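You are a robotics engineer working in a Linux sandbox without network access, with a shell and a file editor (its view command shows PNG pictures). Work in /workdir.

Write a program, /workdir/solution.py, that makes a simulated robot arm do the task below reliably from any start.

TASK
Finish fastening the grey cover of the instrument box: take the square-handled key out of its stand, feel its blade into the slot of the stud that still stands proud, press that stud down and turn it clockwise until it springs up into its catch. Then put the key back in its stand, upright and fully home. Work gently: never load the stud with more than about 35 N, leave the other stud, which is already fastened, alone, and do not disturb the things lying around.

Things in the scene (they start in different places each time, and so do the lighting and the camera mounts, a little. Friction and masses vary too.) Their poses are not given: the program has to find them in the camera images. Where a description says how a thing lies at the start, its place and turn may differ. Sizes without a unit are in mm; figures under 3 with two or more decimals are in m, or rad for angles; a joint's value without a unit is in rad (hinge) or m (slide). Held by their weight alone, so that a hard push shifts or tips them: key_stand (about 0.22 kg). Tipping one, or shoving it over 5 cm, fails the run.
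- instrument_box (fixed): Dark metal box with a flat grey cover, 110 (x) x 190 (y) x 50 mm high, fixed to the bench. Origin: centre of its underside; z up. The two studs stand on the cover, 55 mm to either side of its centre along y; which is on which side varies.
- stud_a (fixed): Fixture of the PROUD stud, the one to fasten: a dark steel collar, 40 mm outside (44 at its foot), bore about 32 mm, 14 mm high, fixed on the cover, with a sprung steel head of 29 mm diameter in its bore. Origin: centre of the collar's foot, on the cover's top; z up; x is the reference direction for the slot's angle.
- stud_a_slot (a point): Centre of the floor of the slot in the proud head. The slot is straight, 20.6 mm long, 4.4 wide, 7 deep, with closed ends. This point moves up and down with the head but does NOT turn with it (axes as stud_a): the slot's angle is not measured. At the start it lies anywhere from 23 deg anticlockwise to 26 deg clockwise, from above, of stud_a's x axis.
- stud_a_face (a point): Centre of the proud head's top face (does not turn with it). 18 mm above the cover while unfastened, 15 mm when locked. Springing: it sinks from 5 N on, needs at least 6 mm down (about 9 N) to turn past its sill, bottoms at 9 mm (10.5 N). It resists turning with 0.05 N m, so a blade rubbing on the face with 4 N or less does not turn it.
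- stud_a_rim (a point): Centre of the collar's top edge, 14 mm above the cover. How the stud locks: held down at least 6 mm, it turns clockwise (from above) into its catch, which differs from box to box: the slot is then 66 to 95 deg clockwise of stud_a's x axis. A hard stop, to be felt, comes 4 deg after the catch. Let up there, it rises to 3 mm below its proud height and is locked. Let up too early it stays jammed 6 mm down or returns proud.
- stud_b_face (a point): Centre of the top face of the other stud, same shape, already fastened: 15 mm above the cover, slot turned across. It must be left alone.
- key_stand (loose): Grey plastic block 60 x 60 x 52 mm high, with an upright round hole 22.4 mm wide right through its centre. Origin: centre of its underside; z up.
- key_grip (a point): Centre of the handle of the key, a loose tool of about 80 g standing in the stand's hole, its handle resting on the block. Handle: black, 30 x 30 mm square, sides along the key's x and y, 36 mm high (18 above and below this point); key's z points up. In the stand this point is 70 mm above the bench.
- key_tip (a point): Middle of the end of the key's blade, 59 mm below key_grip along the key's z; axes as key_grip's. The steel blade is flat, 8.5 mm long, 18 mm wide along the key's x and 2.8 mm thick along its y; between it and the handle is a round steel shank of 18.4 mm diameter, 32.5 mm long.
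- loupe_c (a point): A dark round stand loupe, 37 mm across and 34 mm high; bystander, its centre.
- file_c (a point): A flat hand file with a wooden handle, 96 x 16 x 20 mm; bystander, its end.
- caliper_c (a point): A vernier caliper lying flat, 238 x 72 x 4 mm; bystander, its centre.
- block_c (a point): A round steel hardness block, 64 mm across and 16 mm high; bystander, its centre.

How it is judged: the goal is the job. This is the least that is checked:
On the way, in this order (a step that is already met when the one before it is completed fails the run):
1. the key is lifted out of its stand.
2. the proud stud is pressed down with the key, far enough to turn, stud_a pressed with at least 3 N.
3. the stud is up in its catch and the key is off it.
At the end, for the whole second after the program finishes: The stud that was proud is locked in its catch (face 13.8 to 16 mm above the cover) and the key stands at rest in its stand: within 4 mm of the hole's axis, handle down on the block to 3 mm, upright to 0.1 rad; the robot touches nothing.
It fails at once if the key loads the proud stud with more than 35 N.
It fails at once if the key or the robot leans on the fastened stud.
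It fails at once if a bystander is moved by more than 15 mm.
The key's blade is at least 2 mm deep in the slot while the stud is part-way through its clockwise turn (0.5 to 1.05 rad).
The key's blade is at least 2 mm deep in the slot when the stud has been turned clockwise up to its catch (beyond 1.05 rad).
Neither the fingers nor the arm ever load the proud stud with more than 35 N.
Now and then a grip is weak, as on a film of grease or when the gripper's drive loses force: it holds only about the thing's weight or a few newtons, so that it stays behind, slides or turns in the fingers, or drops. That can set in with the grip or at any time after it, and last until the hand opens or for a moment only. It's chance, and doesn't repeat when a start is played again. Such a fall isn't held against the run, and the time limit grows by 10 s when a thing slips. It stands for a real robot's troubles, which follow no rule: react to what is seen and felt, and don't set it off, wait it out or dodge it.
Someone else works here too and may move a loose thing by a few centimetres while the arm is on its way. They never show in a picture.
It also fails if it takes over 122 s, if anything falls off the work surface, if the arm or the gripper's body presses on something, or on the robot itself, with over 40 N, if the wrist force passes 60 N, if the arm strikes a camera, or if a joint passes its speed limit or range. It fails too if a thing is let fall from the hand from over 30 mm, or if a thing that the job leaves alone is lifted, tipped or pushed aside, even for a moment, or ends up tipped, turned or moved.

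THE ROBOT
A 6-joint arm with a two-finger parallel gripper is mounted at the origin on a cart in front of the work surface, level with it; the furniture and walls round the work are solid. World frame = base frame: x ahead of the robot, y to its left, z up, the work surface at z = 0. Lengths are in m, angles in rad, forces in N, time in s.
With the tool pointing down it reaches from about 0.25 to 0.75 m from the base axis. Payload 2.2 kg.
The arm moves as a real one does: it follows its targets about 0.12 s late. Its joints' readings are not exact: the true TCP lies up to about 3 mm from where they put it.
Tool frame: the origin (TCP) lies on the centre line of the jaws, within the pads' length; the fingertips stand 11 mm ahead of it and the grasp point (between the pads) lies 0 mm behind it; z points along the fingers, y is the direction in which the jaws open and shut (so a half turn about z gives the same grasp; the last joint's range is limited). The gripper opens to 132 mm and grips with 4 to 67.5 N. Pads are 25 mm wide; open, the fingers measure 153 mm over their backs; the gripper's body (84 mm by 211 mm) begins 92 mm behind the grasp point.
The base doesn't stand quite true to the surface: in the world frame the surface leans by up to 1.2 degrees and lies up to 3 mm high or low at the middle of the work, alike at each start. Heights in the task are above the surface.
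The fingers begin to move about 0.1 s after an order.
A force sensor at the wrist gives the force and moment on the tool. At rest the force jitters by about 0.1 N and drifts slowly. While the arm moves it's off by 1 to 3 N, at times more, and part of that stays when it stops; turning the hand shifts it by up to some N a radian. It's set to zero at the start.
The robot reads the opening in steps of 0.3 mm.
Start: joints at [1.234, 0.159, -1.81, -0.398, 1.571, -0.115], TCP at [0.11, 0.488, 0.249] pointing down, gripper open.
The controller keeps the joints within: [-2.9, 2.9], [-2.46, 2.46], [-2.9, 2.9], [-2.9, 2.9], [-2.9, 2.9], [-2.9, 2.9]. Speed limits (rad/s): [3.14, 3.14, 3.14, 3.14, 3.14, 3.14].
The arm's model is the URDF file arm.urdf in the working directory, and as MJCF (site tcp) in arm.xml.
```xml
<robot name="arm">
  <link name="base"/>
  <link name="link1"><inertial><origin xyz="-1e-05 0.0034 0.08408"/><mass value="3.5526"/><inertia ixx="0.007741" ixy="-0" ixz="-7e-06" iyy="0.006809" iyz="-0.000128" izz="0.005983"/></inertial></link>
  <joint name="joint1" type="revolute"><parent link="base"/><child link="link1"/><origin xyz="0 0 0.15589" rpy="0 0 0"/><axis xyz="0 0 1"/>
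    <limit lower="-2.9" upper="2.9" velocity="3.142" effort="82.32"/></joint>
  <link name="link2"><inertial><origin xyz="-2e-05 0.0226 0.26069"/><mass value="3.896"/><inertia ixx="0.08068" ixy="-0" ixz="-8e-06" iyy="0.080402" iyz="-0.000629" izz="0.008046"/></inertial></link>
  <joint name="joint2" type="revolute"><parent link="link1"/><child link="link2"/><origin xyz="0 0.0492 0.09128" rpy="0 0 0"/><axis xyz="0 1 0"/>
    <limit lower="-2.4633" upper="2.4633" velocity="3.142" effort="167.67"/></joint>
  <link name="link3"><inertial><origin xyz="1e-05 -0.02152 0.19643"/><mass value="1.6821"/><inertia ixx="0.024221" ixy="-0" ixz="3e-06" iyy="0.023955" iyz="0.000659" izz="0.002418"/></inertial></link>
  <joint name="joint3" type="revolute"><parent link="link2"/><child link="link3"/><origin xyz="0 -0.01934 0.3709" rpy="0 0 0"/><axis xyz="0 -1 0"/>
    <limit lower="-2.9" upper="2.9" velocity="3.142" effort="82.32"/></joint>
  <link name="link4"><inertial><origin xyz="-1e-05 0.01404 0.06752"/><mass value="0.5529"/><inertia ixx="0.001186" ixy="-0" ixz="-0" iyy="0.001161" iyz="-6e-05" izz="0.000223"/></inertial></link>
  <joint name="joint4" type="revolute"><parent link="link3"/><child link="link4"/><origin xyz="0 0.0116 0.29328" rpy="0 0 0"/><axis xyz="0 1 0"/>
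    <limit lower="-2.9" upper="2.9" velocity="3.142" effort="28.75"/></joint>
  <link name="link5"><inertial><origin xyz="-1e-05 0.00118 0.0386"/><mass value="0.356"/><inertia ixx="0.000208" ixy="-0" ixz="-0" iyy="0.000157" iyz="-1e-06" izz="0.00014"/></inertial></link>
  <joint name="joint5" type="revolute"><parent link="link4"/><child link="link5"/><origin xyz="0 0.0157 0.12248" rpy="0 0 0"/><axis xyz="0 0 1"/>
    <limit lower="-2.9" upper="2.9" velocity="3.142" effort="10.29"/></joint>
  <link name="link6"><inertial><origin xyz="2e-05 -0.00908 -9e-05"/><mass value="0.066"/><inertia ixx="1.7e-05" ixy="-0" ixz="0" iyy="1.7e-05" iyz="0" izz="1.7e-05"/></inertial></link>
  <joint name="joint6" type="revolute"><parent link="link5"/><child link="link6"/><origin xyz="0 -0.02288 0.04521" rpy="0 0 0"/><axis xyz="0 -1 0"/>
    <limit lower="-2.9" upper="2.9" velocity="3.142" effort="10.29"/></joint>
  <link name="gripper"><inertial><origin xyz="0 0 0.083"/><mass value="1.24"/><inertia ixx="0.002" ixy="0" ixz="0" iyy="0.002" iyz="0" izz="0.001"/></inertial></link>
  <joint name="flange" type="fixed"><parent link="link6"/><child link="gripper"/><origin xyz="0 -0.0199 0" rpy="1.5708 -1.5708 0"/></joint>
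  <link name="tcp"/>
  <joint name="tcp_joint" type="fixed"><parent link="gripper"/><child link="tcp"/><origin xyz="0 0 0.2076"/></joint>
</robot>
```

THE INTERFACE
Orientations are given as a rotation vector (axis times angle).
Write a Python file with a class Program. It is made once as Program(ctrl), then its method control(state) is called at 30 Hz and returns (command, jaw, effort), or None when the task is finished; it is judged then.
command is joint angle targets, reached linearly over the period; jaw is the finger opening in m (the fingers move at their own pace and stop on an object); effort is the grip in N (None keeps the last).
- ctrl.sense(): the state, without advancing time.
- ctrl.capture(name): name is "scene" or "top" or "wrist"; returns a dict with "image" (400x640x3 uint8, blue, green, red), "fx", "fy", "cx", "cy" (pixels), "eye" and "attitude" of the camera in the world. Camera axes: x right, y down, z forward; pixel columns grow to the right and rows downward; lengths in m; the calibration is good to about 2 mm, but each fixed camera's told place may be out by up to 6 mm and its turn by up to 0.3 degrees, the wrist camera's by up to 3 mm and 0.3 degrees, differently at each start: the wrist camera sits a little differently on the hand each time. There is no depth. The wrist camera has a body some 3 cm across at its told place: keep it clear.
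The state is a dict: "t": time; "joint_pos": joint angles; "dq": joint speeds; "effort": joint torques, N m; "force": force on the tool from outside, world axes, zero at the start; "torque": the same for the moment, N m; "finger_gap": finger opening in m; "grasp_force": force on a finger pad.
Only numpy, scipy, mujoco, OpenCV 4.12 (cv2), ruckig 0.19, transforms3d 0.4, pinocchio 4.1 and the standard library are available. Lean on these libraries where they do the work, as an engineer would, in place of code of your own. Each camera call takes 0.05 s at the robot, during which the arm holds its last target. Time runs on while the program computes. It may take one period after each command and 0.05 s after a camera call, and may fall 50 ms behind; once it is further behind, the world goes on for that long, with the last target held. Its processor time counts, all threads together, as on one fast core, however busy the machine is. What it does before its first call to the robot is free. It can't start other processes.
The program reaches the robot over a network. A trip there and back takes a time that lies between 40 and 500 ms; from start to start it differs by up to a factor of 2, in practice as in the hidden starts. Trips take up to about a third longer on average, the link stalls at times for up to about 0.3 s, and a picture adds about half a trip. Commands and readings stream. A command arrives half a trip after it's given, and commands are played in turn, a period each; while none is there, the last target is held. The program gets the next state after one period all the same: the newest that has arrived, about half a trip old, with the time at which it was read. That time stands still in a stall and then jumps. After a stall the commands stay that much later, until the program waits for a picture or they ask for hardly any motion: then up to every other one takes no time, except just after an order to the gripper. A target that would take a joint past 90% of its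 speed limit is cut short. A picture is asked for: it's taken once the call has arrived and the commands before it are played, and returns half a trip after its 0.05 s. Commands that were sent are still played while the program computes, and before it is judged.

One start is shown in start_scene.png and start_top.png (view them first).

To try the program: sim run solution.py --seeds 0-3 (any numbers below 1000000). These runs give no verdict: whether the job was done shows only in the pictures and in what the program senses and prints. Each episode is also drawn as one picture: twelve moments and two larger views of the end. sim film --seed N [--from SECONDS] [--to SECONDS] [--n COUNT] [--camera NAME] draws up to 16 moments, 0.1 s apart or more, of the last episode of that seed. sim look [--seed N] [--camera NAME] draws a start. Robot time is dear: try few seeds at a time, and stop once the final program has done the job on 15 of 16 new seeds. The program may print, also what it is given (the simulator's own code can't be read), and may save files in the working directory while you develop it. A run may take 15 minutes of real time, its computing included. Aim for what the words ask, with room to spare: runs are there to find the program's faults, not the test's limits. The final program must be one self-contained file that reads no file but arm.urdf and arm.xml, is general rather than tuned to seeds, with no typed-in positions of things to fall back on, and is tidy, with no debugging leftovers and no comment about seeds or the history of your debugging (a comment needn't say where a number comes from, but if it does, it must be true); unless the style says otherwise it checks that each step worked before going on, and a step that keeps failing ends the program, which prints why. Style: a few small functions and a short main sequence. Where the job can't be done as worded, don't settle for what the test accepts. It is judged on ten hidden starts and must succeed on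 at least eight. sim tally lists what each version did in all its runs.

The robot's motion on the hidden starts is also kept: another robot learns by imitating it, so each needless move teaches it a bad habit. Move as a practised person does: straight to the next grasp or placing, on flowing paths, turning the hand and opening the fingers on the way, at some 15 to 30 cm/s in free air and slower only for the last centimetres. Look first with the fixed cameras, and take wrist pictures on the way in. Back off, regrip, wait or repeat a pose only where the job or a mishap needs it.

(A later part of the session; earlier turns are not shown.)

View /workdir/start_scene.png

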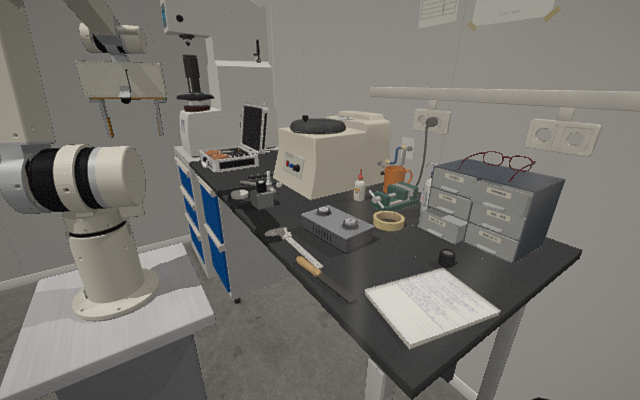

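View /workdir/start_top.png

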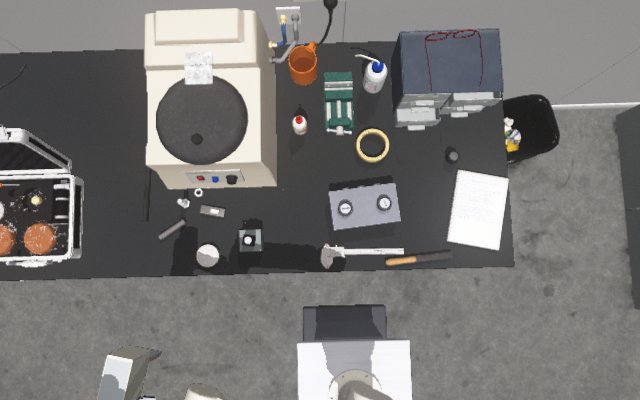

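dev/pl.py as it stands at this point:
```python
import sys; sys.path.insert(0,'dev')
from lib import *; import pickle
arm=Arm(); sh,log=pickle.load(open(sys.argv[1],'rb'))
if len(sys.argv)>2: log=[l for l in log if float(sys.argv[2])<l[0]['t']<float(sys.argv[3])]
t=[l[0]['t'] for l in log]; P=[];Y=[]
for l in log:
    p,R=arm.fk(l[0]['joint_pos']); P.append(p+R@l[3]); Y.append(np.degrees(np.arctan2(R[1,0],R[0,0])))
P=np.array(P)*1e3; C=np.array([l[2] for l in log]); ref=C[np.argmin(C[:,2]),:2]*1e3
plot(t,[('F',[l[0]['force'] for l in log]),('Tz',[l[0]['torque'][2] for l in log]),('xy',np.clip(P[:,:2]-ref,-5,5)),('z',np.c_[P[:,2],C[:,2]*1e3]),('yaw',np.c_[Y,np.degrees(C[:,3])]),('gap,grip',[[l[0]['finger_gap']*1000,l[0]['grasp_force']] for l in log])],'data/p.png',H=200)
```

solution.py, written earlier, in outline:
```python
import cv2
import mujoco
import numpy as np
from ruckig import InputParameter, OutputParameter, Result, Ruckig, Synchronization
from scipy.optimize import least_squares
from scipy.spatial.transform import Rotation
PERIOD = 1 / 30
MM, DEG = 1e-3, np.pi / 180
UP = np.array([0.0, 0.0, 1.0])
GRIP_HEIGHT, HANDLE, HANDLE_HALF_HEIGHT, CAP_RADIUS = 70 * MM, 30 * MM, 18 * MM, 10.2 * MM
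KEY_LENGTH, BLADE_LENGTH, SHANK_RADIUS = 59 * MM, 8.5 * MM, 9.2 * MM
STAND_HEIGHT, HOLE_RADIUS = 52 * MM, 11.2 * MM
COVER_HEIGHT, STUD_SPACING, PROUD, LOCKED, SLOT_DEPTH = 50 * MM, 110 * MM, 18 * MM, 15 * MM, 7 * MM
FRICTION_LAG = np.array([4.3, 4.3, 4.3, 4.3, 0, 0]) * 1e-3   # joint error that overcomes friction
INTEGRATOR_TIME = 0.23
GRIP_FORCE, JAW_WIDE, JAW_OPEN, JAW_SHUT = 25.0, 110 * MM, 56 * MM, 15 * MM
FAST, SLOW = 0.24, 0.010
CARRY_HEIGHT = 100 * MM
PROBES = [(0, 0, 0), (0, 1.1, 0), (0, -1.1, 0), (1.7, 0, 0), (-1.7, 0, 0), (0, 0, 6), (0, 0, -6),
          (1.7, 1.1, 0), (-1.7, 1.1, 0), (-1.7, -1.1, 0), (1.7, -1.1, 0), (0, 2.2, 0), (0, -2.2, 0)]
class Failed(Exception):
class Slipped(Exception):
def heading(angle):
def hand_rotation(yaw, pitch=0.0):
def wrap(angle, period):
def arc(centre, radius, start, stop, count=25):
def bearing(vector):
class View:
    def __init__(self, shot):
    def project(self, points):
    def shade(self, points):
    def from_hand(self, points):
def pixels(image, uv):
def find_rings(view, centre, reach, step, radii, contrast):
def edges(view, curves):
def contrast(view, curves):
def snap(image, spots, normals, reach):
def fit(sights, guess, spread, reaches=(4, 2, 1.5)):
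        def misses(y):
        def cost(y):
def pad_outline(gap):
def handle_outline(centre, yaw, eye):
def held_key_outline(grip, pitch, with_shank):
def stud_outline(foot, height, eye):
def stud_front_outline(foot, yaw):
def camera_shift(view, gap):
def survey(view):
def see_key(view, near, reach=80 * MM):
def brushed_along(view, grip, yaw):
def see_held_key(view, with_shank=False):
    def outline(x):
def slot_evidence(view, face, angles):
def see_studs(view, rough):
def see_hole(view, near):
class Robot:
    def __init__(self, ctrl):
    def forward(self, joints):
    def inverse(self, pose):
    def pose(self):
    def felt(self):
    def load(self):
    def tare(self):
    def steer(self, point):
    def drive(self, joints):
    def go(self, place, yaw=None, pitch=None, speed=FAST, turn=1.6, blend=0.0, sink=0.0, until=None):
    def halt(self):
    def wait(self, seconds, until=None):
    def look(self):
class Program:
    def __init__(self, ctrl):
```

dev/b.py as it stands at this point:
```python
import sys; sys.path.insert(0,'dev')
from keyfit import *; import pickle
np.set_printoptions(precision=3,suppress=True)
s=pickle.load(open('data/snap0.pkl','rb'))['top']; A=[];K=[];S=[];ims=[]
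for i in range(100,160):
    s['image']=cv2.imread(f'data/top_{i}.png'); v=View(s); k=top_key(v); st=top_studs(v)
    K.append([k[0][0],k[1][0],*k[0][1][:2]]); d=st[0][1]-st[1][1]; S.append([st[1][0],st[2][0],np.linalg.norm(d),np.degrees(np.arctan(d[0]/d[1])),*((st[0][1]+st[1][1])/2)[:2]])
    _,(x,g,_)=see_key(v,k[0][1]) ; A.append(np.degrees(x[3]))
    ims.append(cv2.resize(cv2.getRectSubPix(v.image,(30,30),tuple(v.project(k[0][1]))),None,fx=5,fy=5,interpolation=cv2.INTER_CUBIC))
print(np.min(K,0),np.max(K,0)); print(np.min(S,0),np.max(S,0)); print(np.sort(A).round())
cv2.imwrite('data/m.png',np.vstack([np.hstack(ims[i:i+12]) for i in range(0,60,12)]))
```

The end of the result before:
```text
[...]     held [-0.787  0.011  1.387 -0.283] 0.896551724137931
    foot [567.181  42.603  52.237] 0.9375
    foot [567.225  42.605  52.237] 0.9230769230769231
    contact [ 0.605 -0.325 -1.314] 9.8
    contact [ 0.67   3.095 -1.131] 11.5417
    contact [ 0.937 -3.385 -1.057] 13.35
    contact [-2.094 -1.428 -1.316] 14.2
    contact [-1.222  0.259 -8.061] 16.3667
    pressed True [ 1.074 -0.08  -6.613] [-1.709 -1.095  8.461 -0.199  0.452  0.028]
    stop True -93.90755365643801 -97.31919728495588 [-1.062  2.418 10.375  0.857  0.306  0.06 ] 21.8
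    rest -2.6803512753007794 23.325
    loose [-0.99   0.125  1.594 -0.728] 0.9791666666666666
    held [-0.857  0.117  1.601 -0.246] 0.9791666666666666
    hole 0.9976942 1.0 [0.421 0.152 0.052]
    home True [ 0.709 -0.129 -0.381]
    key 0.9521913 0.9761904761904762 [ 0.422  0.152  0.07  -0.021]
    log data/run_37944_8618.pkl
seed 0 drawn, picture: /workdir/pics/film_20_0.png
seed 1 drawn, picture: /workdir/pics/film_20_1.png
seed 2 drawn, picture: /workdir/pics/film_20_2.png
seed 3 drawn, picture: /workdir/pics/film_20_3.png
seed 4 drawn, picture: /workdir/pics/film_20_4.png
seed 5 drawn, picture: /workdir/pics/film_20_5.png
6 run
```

```bash
cd /workdir; cat > dev/replay.py <<'E'
import sys; sys.path.insert(0,'dev'); sys.path.insert(0,'.')
import pickle,re,io,contextlib, numpy as np, cv2, lib
import solution as S
from solution import *
np.set_printoptions(precision=2,suppress=True,linewidth=170)
class Fake:
    def __init__(s,sh): s.sh=sh; s.i=1
    def sense(s): return s.sh[s.i][2]
    def capture(s,n): return s.sh[s.i][1]
def load(f):
    sh,log=pickle.load(open(f,'rb')); c=Fake(sh); r=Robot(c)
    def look(i):
        c.i=i; v=r.look(); v.image=sh[i][1]['image']; return v
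    r.camera_shift=camera_shift(look(1),sh[1][2]['finger_gap'])
    return sh,log,r,look
def logs(*outs): return [f for o in outs for f in re.findall(r'log (\S+)',open(o).read())]
quiet=lambda: contextlib.redirect_stdout(io.StringIO())
E
cat > dev/v1.py <<'E'
from replay import *
rows=[]
for f in logs(*sys.argv[1:]):
  with quiet():
    sh,log,r,look=load(f); key,studs=survey(View(sh[0][1])); side,front=look(3),look(4)
    foot,slot,box=see_studs(side,studs); g,p=see_held_key(front,True)
    foot,_=fit([(front,lambda x:stud_front_outline(x,slot)),(side,lambda x:stud_outline(x,PROUD,side.eye))],foot,np.full(3,3*MM),(5,3,2,1.5))
    face=foot+PROUD*UP; sl=[face+np.linspace(-.0103,.0103,2)[:,None]*heading(slot)+k*.0022*heading(slot+np.pi/2) for k in(-1,1)]
    a=lib.draw(side,[side.project(c) for c in stud_outline(foot,PROUD,side.eye)+sl],side.project(face),(36,36),6)
    b=lib.draw(front,[front.project(c) for c in stud_front_outline(foot,slot)+sl+[front.from_hand(c) for c in held_key_outline(g,p,True)]],front.project(face)+[0,3],(36,36),6)
    rows.append(np.hstack([a,b]))
while len(rows)%2: rows.append(0*rows[0])
cv2.imwrite('data/m.png',np.vstack([np.hstack(rows[i:i+2]) for i in range(0,len(rows),2)]))
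E
python3 dev/v1.py data/out1.txt; python3 dev/pl.py data/run_37944_8618.pkl 8 25
```

View /workdir/data/m.png

View /workdir/data/p.png

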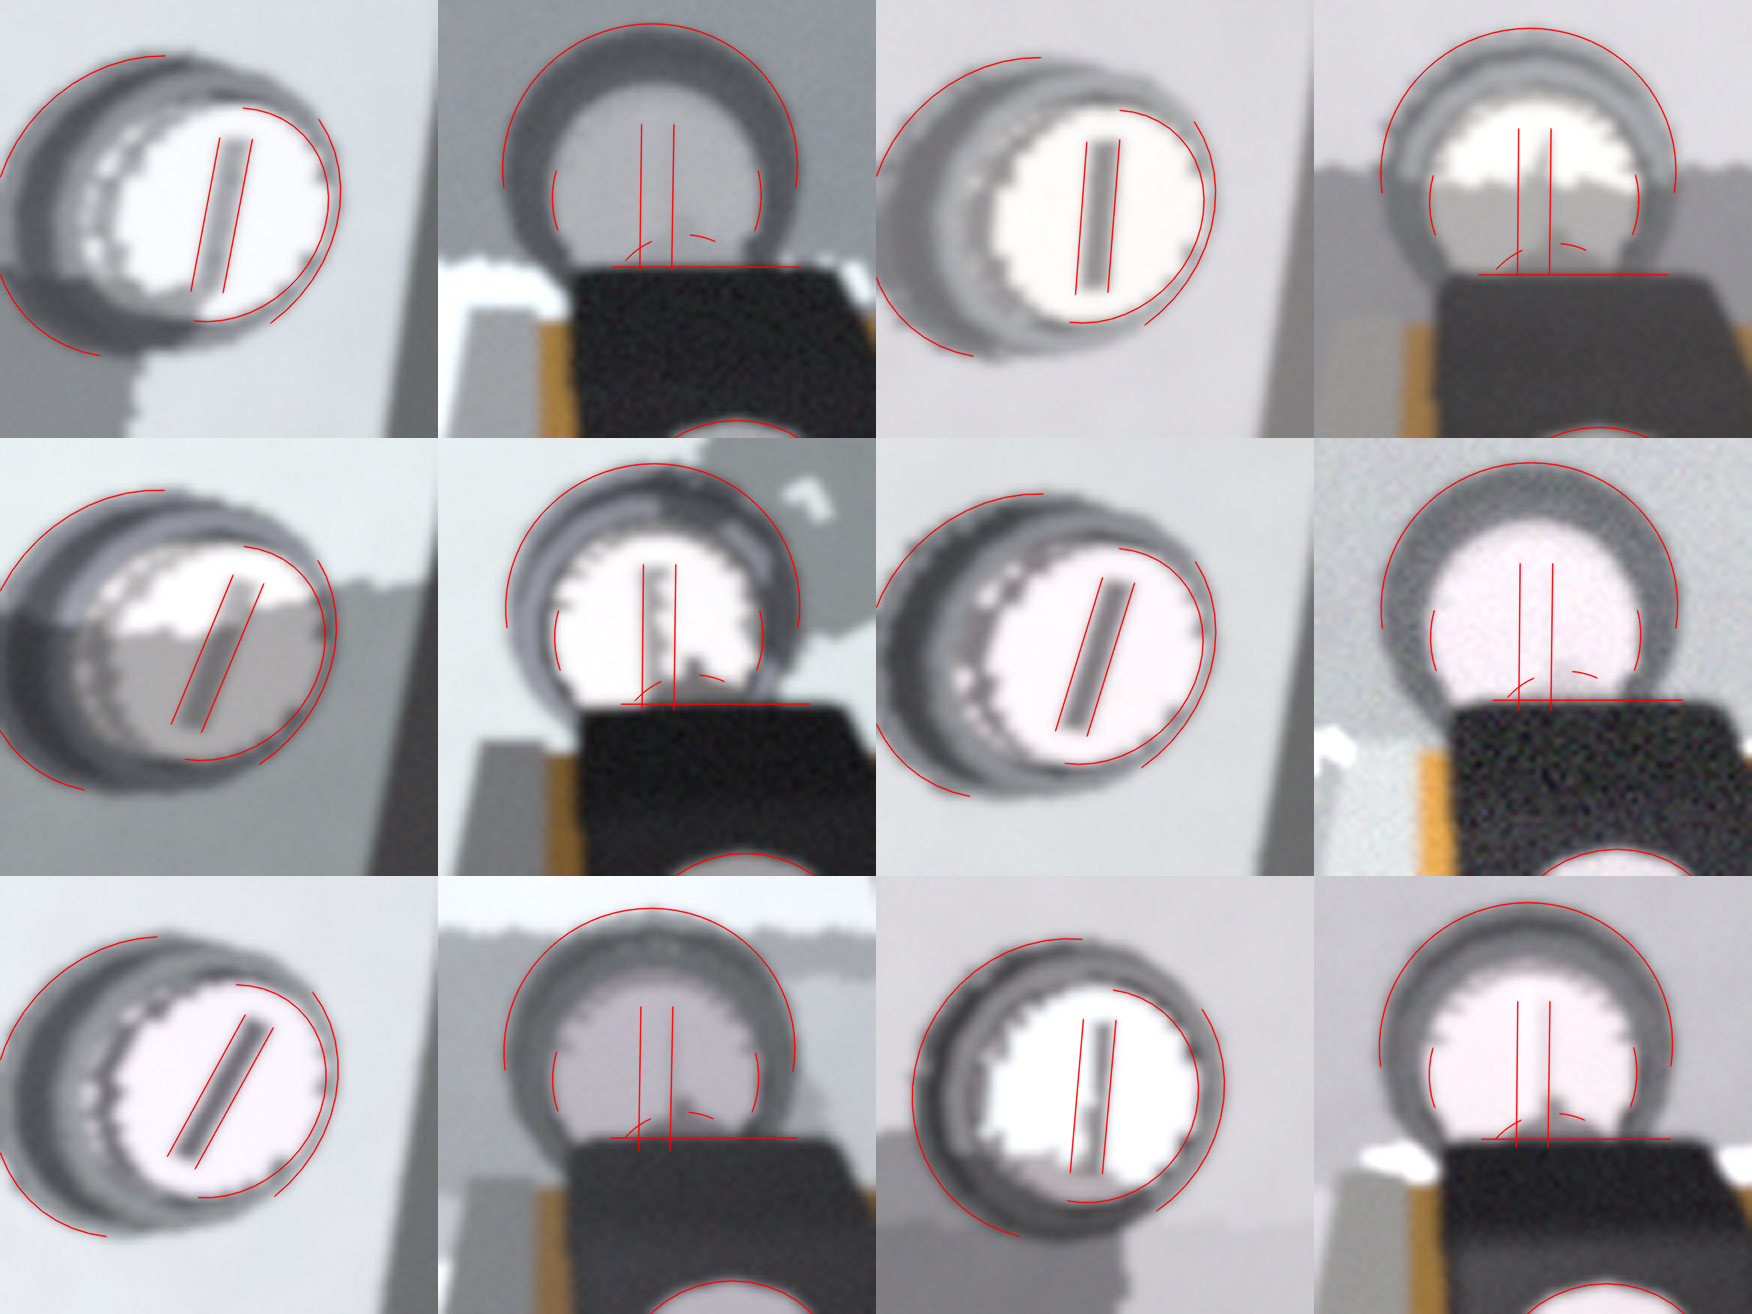

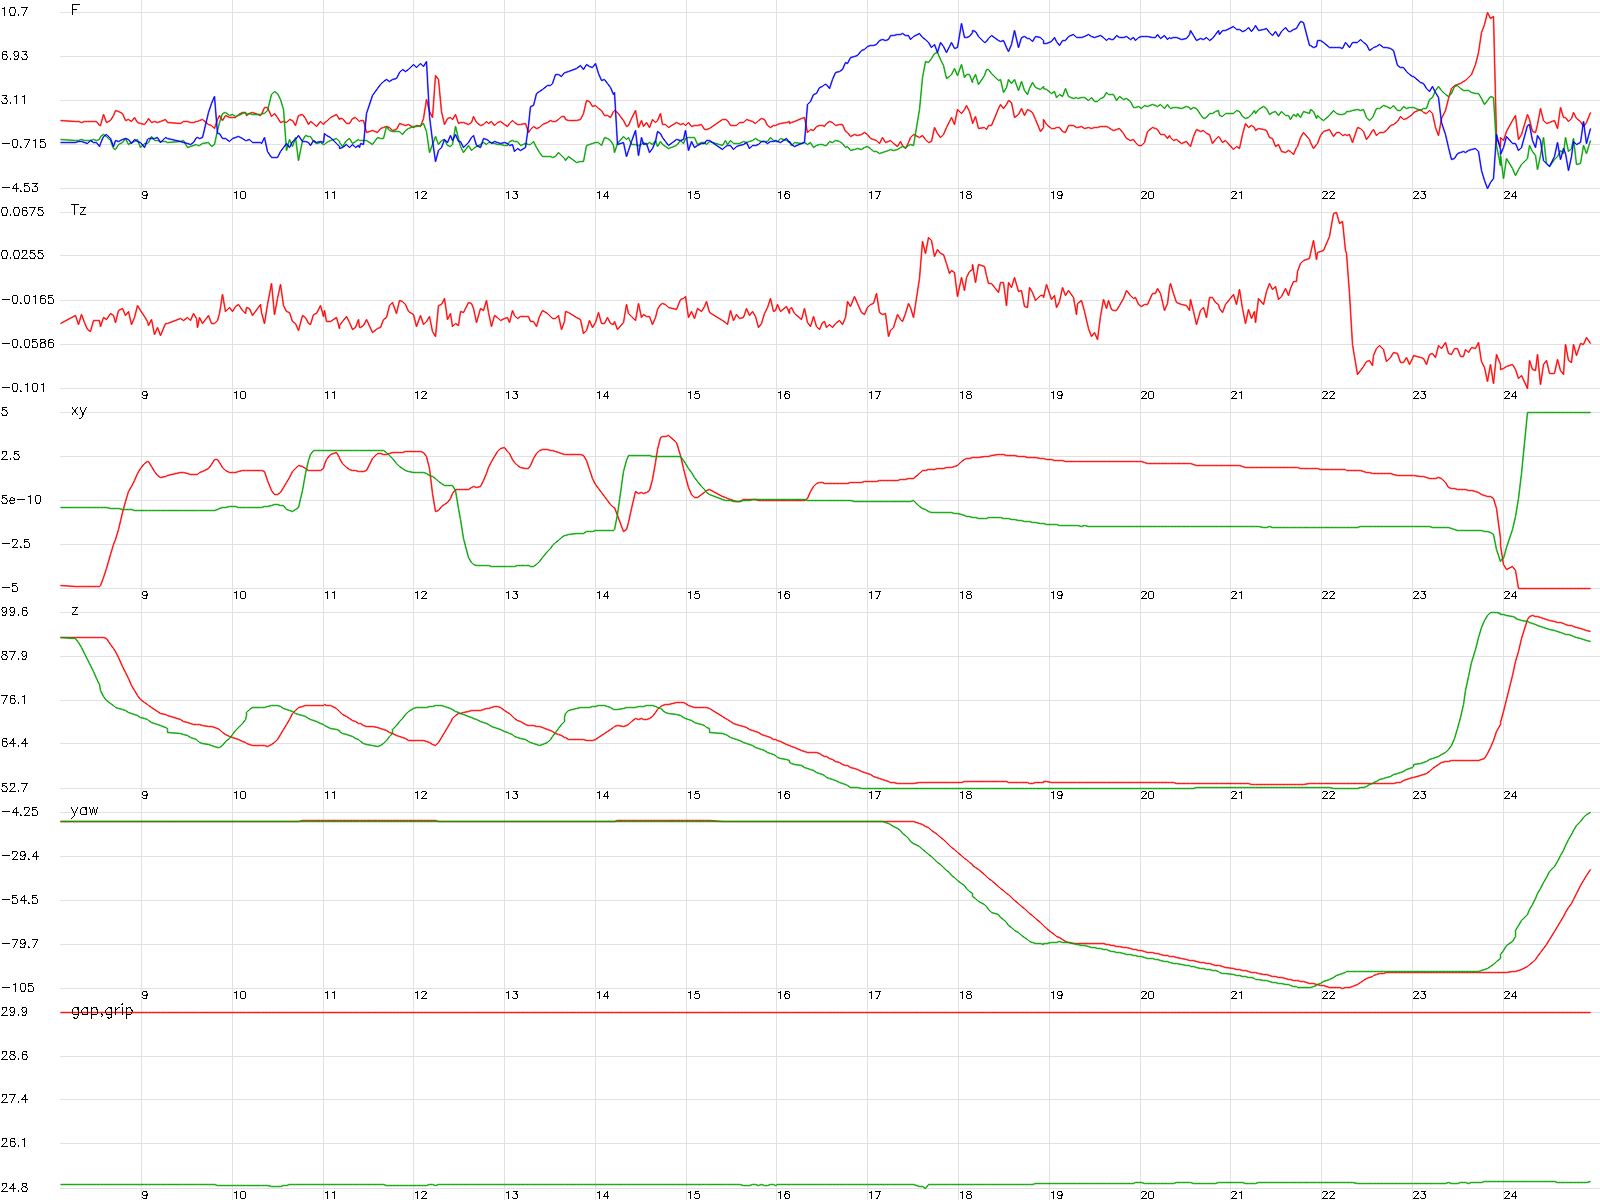

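```bash
cd /workdir; cat > dev/v2.py <<'E'
from replay import *
import copy
def cam6(view,gap,spread):
    v=copy.copy(view); v.grey=v.colour[...,2]-v.colour[...,0]; pads=pad_outline(gap); e=v.hand_axes.T@(v.eye-v.hand)
    return fit([(v,lambda x:[v.from_hand((c-x[:3]-e)@Rotation.from_rotvec(x[3:]).as_matrix()+e) for c in pads])],np.zeros(6),[2*MM]*3+spread,(8,4,2,1.5))
cols=[]
for f in logs(*sys.argv[1:])+['data/run_38722_6747.pkl']:
    sh,log,r,look=load(f); sh0=r.camera_shift.copy(); r.camera_shift=np.zeros(3)
    x,m=cam6(look(1),sh[1][2]['finger_gap'],[.2*DEG]*3); x2,m2=cam6(look(2),sh[2][2]['finger_gap'],[.2*DEG]*3)
    print(sh0*1e3,x[:3]*1e3,x[3:]/DEG,'|',x2[:3]*1e3,x2[3:]/DEG)
    col=[]
    for mode in (0,1):
        r.camera_shift=x[:3] if mode else sh0
        for i in (4,5):
            v=look(i)
            if mode: v.axes=Rotation.from_rotvec(v.hand_axes@x[3:]).as_matrix()@v.axes
            with quiet(): g,p=see_held_key(v,False)
            if i==4: print('    ',g*1e3,p/DEG)
            nib=np.array([[9,-1.4,53],[9,-1.4,59],[9,1.4,59],[9,1.4,53]])*MM+g
            c=v.project(v.from_hand(nib)); col.append(lib.draw(v,[c,v.project(v.from_hand(g+arc(50.5*MM*UP,9.2*MM,-1,1)))],c.mean(0),(11,8),12))
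    cols.append(np.vstack(col))
cv2.imwrite('data/m.png',np.hstack(cols))
E
python3 dev/v2.py data/out1.txt
```

View /workdir/data/m.png

```text
[ 1.75  0.01 -0.38] [ 1.51 -0.48 -0.35] [-0.19  0.1   0.06] | [ 1.29 -0.23 -0.23] [-0.09  0.13  0.05]
     [-0.6  -0.2   1.48] 0.044317438950408614
     [-0.54 -0.19  1.52] 0.1009236734701849
[ 1.32  2.83 -0.41] [ 0.93  2.55 -0.51] [-0.11  0.14  0.04] | [ 1.13  3.72 -0.28] [ 0.3  -0.    0.09]
     [-0.37 -0.23  1.04] 0.22313342545341808
     [-0.32 -0.24  1.05] 0.3062192862021536
[ 2.23  0.43 -0.87] [ 1.94 -0.26 -0.99] [-0.09  0.06 -0.22] | [ 1.76  0.46 -1.05] [ 0.16  0.14 -0.36]
     [-0.47 -0.07  1.12] -0.4211840613713374
     [-0.49 -0.21  0.99] -0.3954695537566574
[0.1  0.82 0.24] [-0.3   0.4   0.17] [-0.13  0.13 -0.02] | [-0.49  0.46  0.28] [-0.11  0.16 -0.03]
     [-0.44 -0.09  2.39] -0.10168163776627409
     [-0.37 -0.12  2.34] -0.0023962685086421948
[-0.58  0.79 -2.97] [-0.7   0.71 -2.95] [-0.08  0.06  0.11] | [-0.49  0.42 -2.24] [-0.21 -0.11  0.12]
     [-0.48 -0.1   2.44] 0.049206622461481095
     [-0.4  -0.07  2.42] 0.07990857500620097
[-1.9   0.22 -1.63] [-2.14 -0.22 -1.71] [-0.07  0.05 -0.14] | [-2.21 -0.53 -1.06] [-0.19  0.   -0.19]
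     [-0.73  0.    1.36] -0.11747657450817879
     [-0.73 -0.07  1.25] -0.08106330760371114
[0.36 0.03 1.47] [ 0.02 -0.33  1.42] [-0.13  0.12  0.03] | [0.   0.15 1.15] [ 0.07  0.15 -0.01]
     [-0.6  -0.11  3.25] -0.030737064689660313
     [-0.54 -0.11  3.26] 0.033481726455566636
```

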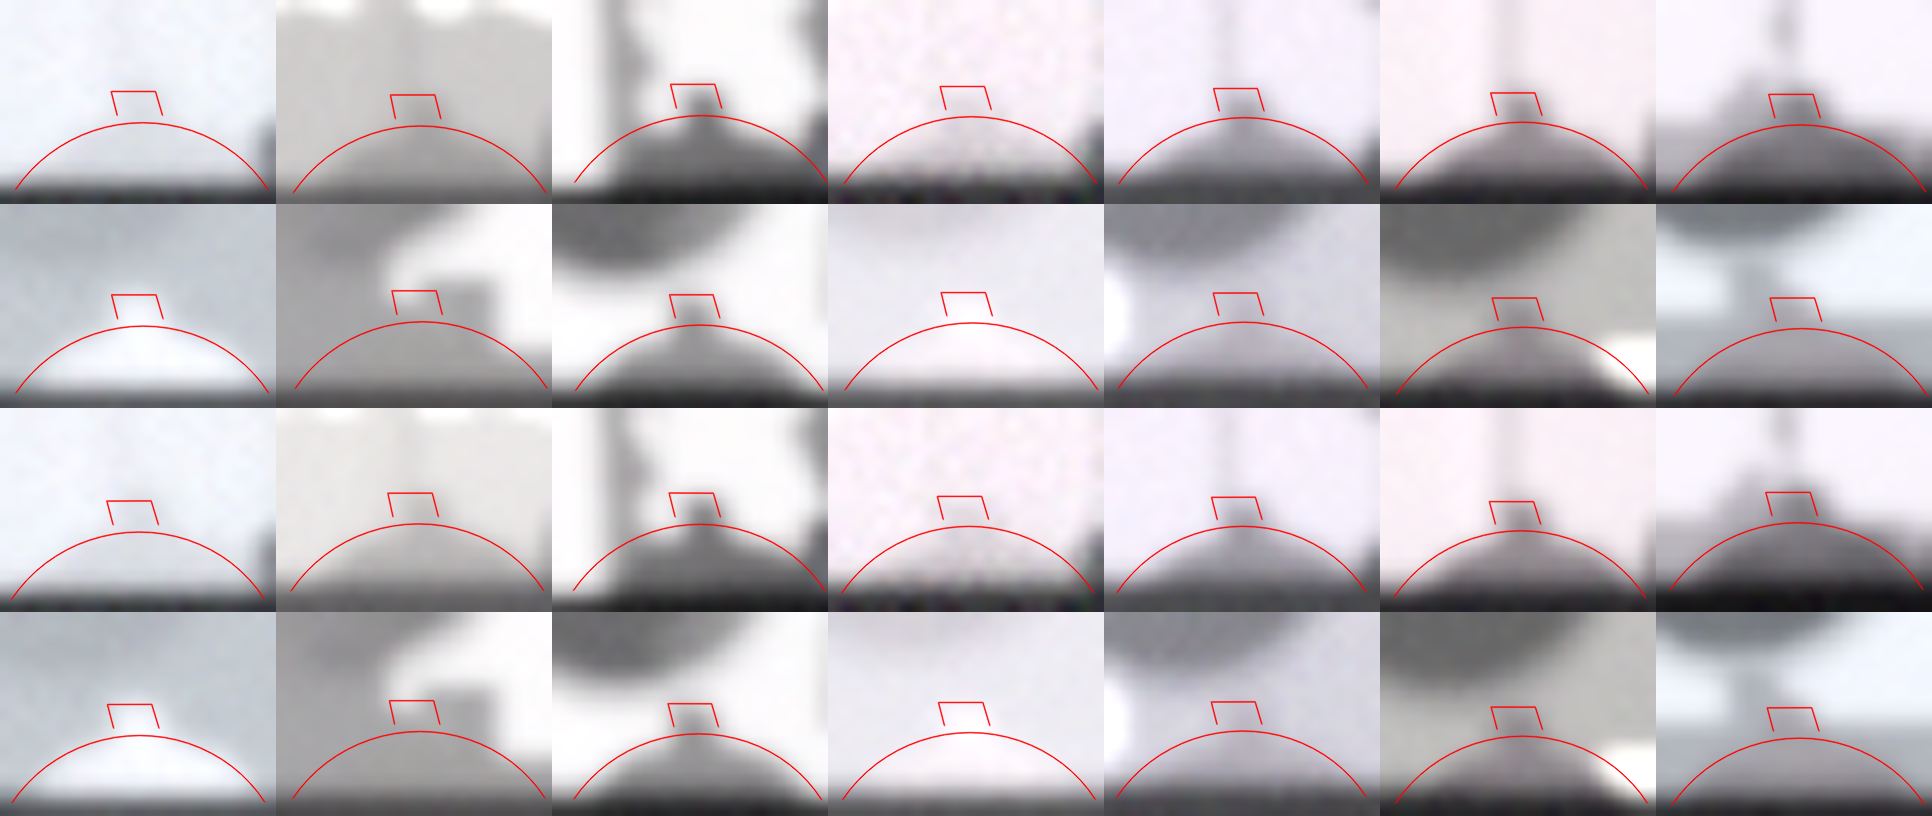

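```bash
cd /workdir; cat > dev/v3.py <<'E'
from replay import *
ims=[]
for f in logs(*sys.argv[1:]):
    sh,log,r,look=load(f); key,_=survey(View(sh[0][1])); v=look(len(sh)-2); m=see_hole(v,np.r_[key[:2],.052])
    ims.append(lib.draw(v,[v.project(arc(m,HOLE_RADIUS,0,6.3))],v.project(m),(60,60),5))
cv2.imwrite('data/m.png',np.vstack([np.hstack(ims[i:i+3]) for i in (0,3)]))
E
python3 dev/v3.py data/out1.txt;  python3 dev/pl.py data/run_38910_8029.pkl
```

View /workdir/data/m.png

View /workdir/data/p.png

```text
hole 0.67776954 0.775 [0.42 0.28 0.05]
hole 0.90219414 0.875 [0.47 0.16 0.05]
hole 0.99540687 1.0 [0.51 0.17 0.05]
hole 0.7138167 0.775 [0.53 0.27 0.05]
hole 0.9973288 0.875 [0.44 0.22 0.05]
hole 0.9980832 1.0 [0.42 0.15 0.05]
```

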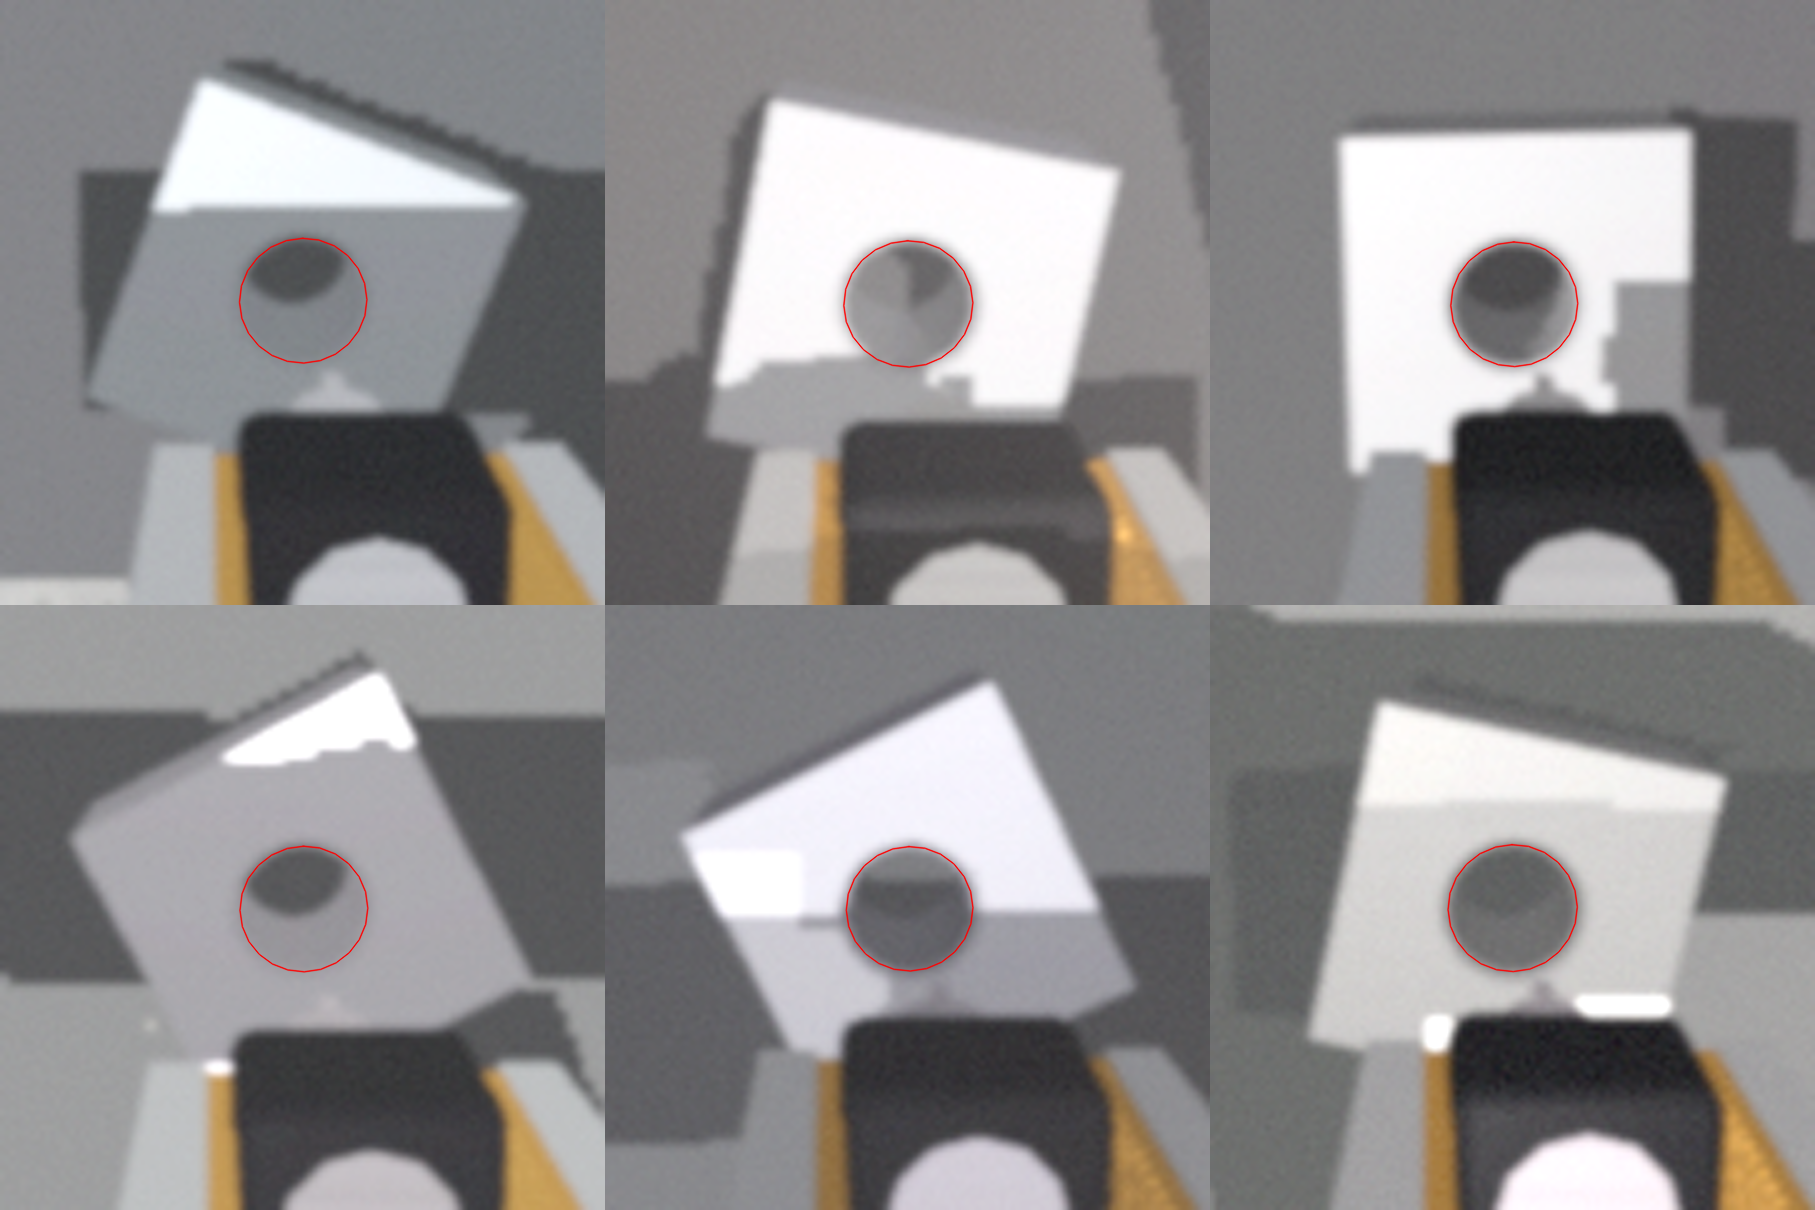

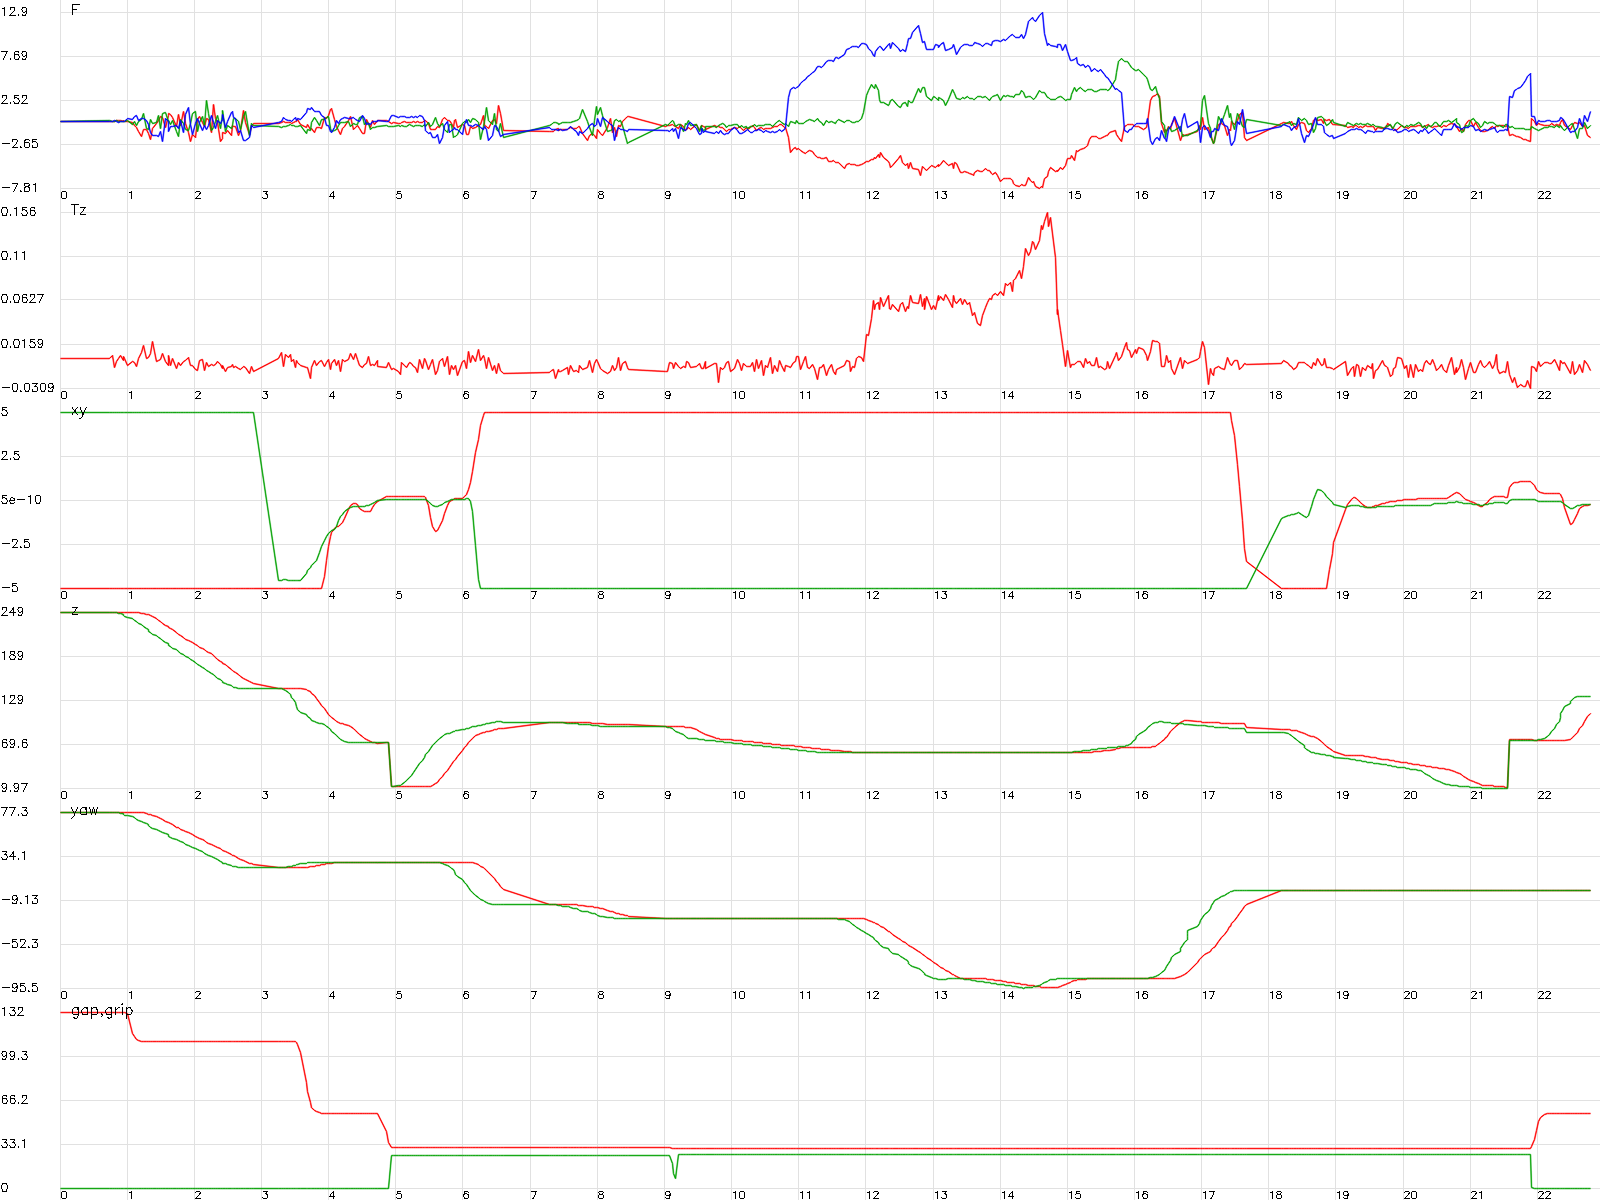

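```bash
cd /workdir; cat > dev/v4.py <<'E'
from replay import *
ref=pickle.load(open('data/snap0.pkl','rb'))['top']; g0=cv2.cvtColor(ref['image'],cv2.COLOR_BGR2GRAY)
sift=cv2.SIFT_create(); mask=np.zeros_like(g0); mask[20:270,0:520]=255; k0,d0=sift.detectAndCompute(g0,mask); out=[]
for i in range(100,160):
    im=cv2.imread(f'data/top_{i}.png'); k,d=sift.detectAndCompute(cv2.cvtColor(im,cv2.COLOR_BGR2GRAY),mask)
    m=[a for a,b in cv2.BFMatcher().knnMatch(d,d0,k=2) if a.distance<.75*b.distance]
    M,inl=cv2.estimateAffinePartial2D(np.array([k[a.queryIdx].pt for a in m]),np.array([k0[a.trainIdx].pt for a in m]),ransacReprojThreshold=2)
    v=View({**ref,'image':cv2.warpAffine(im,M,(640,400))}); key,st=survey(v)
    with quiet(): g,y=see_key(v,key,.02)
    corners=[g[:2]+.042*a*heading(y)[:2]+.1055*b*heading(y+np.pi/2)[:2] for a in(1,) for b in(-1,1)]
    edge=np.linspace(*corners,30); pen=max([c[0]-.616 for c in edge if c[1]>.215]+[-.1])
    out.append([*g[:2]*1e3,y/DEG,pen*1e3,*st[0][:2]*1e3,np.hypot(st[0][0]-.622,st[0][1]-.222)*1e3])
out=np.array(out); print(out.min(0),out.max(0)); print(out[np.argsort(-out[:,3])[:8]]); print(np.sort(out[:,6])[:5]); print(100+np.argsort(-out[:,3])[:5],100+np.argsort(out[:,6])[:3],100+np.argsort(-abs(out[:,2]))[:8])
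E
python3 dev/v4.py
```

```text
[ 389.87   96.05  -48.14 -100.    424.   -106.    114.28] [558.47 349.57  50.16 -16.   600.   126.   346.16]
[[ 492.09  275.18   50.16  -16.    500.     36.    222.44]
 [ 535.14  170.8   -12.63  -16.81  546.   -100.    330.85]
 [ 513.7   158.45  -24.26  -20.66  546.   -106.    336.69]
 [ 550.01  154.46   -0.88  -22.38  536.     32.    208.56]
 [ 534.51  247.64   14.11  -31.    560.    126.    114.28]
 [ 474.62  296.37  -45.08  -37.02  514.     28.    222.04]
 [ 536.95  215.67    1.42  -37.16  546.    -48.    280.49]
 [ 524.36  122.17   -6.82  -37.4   486.    -52.    305.9 ]]
[114.28 128.06 141.72 152.32 152.64]
[131 146 117 132 154] [154 102 141] [131 106 112 113 100 158 137 123]
```

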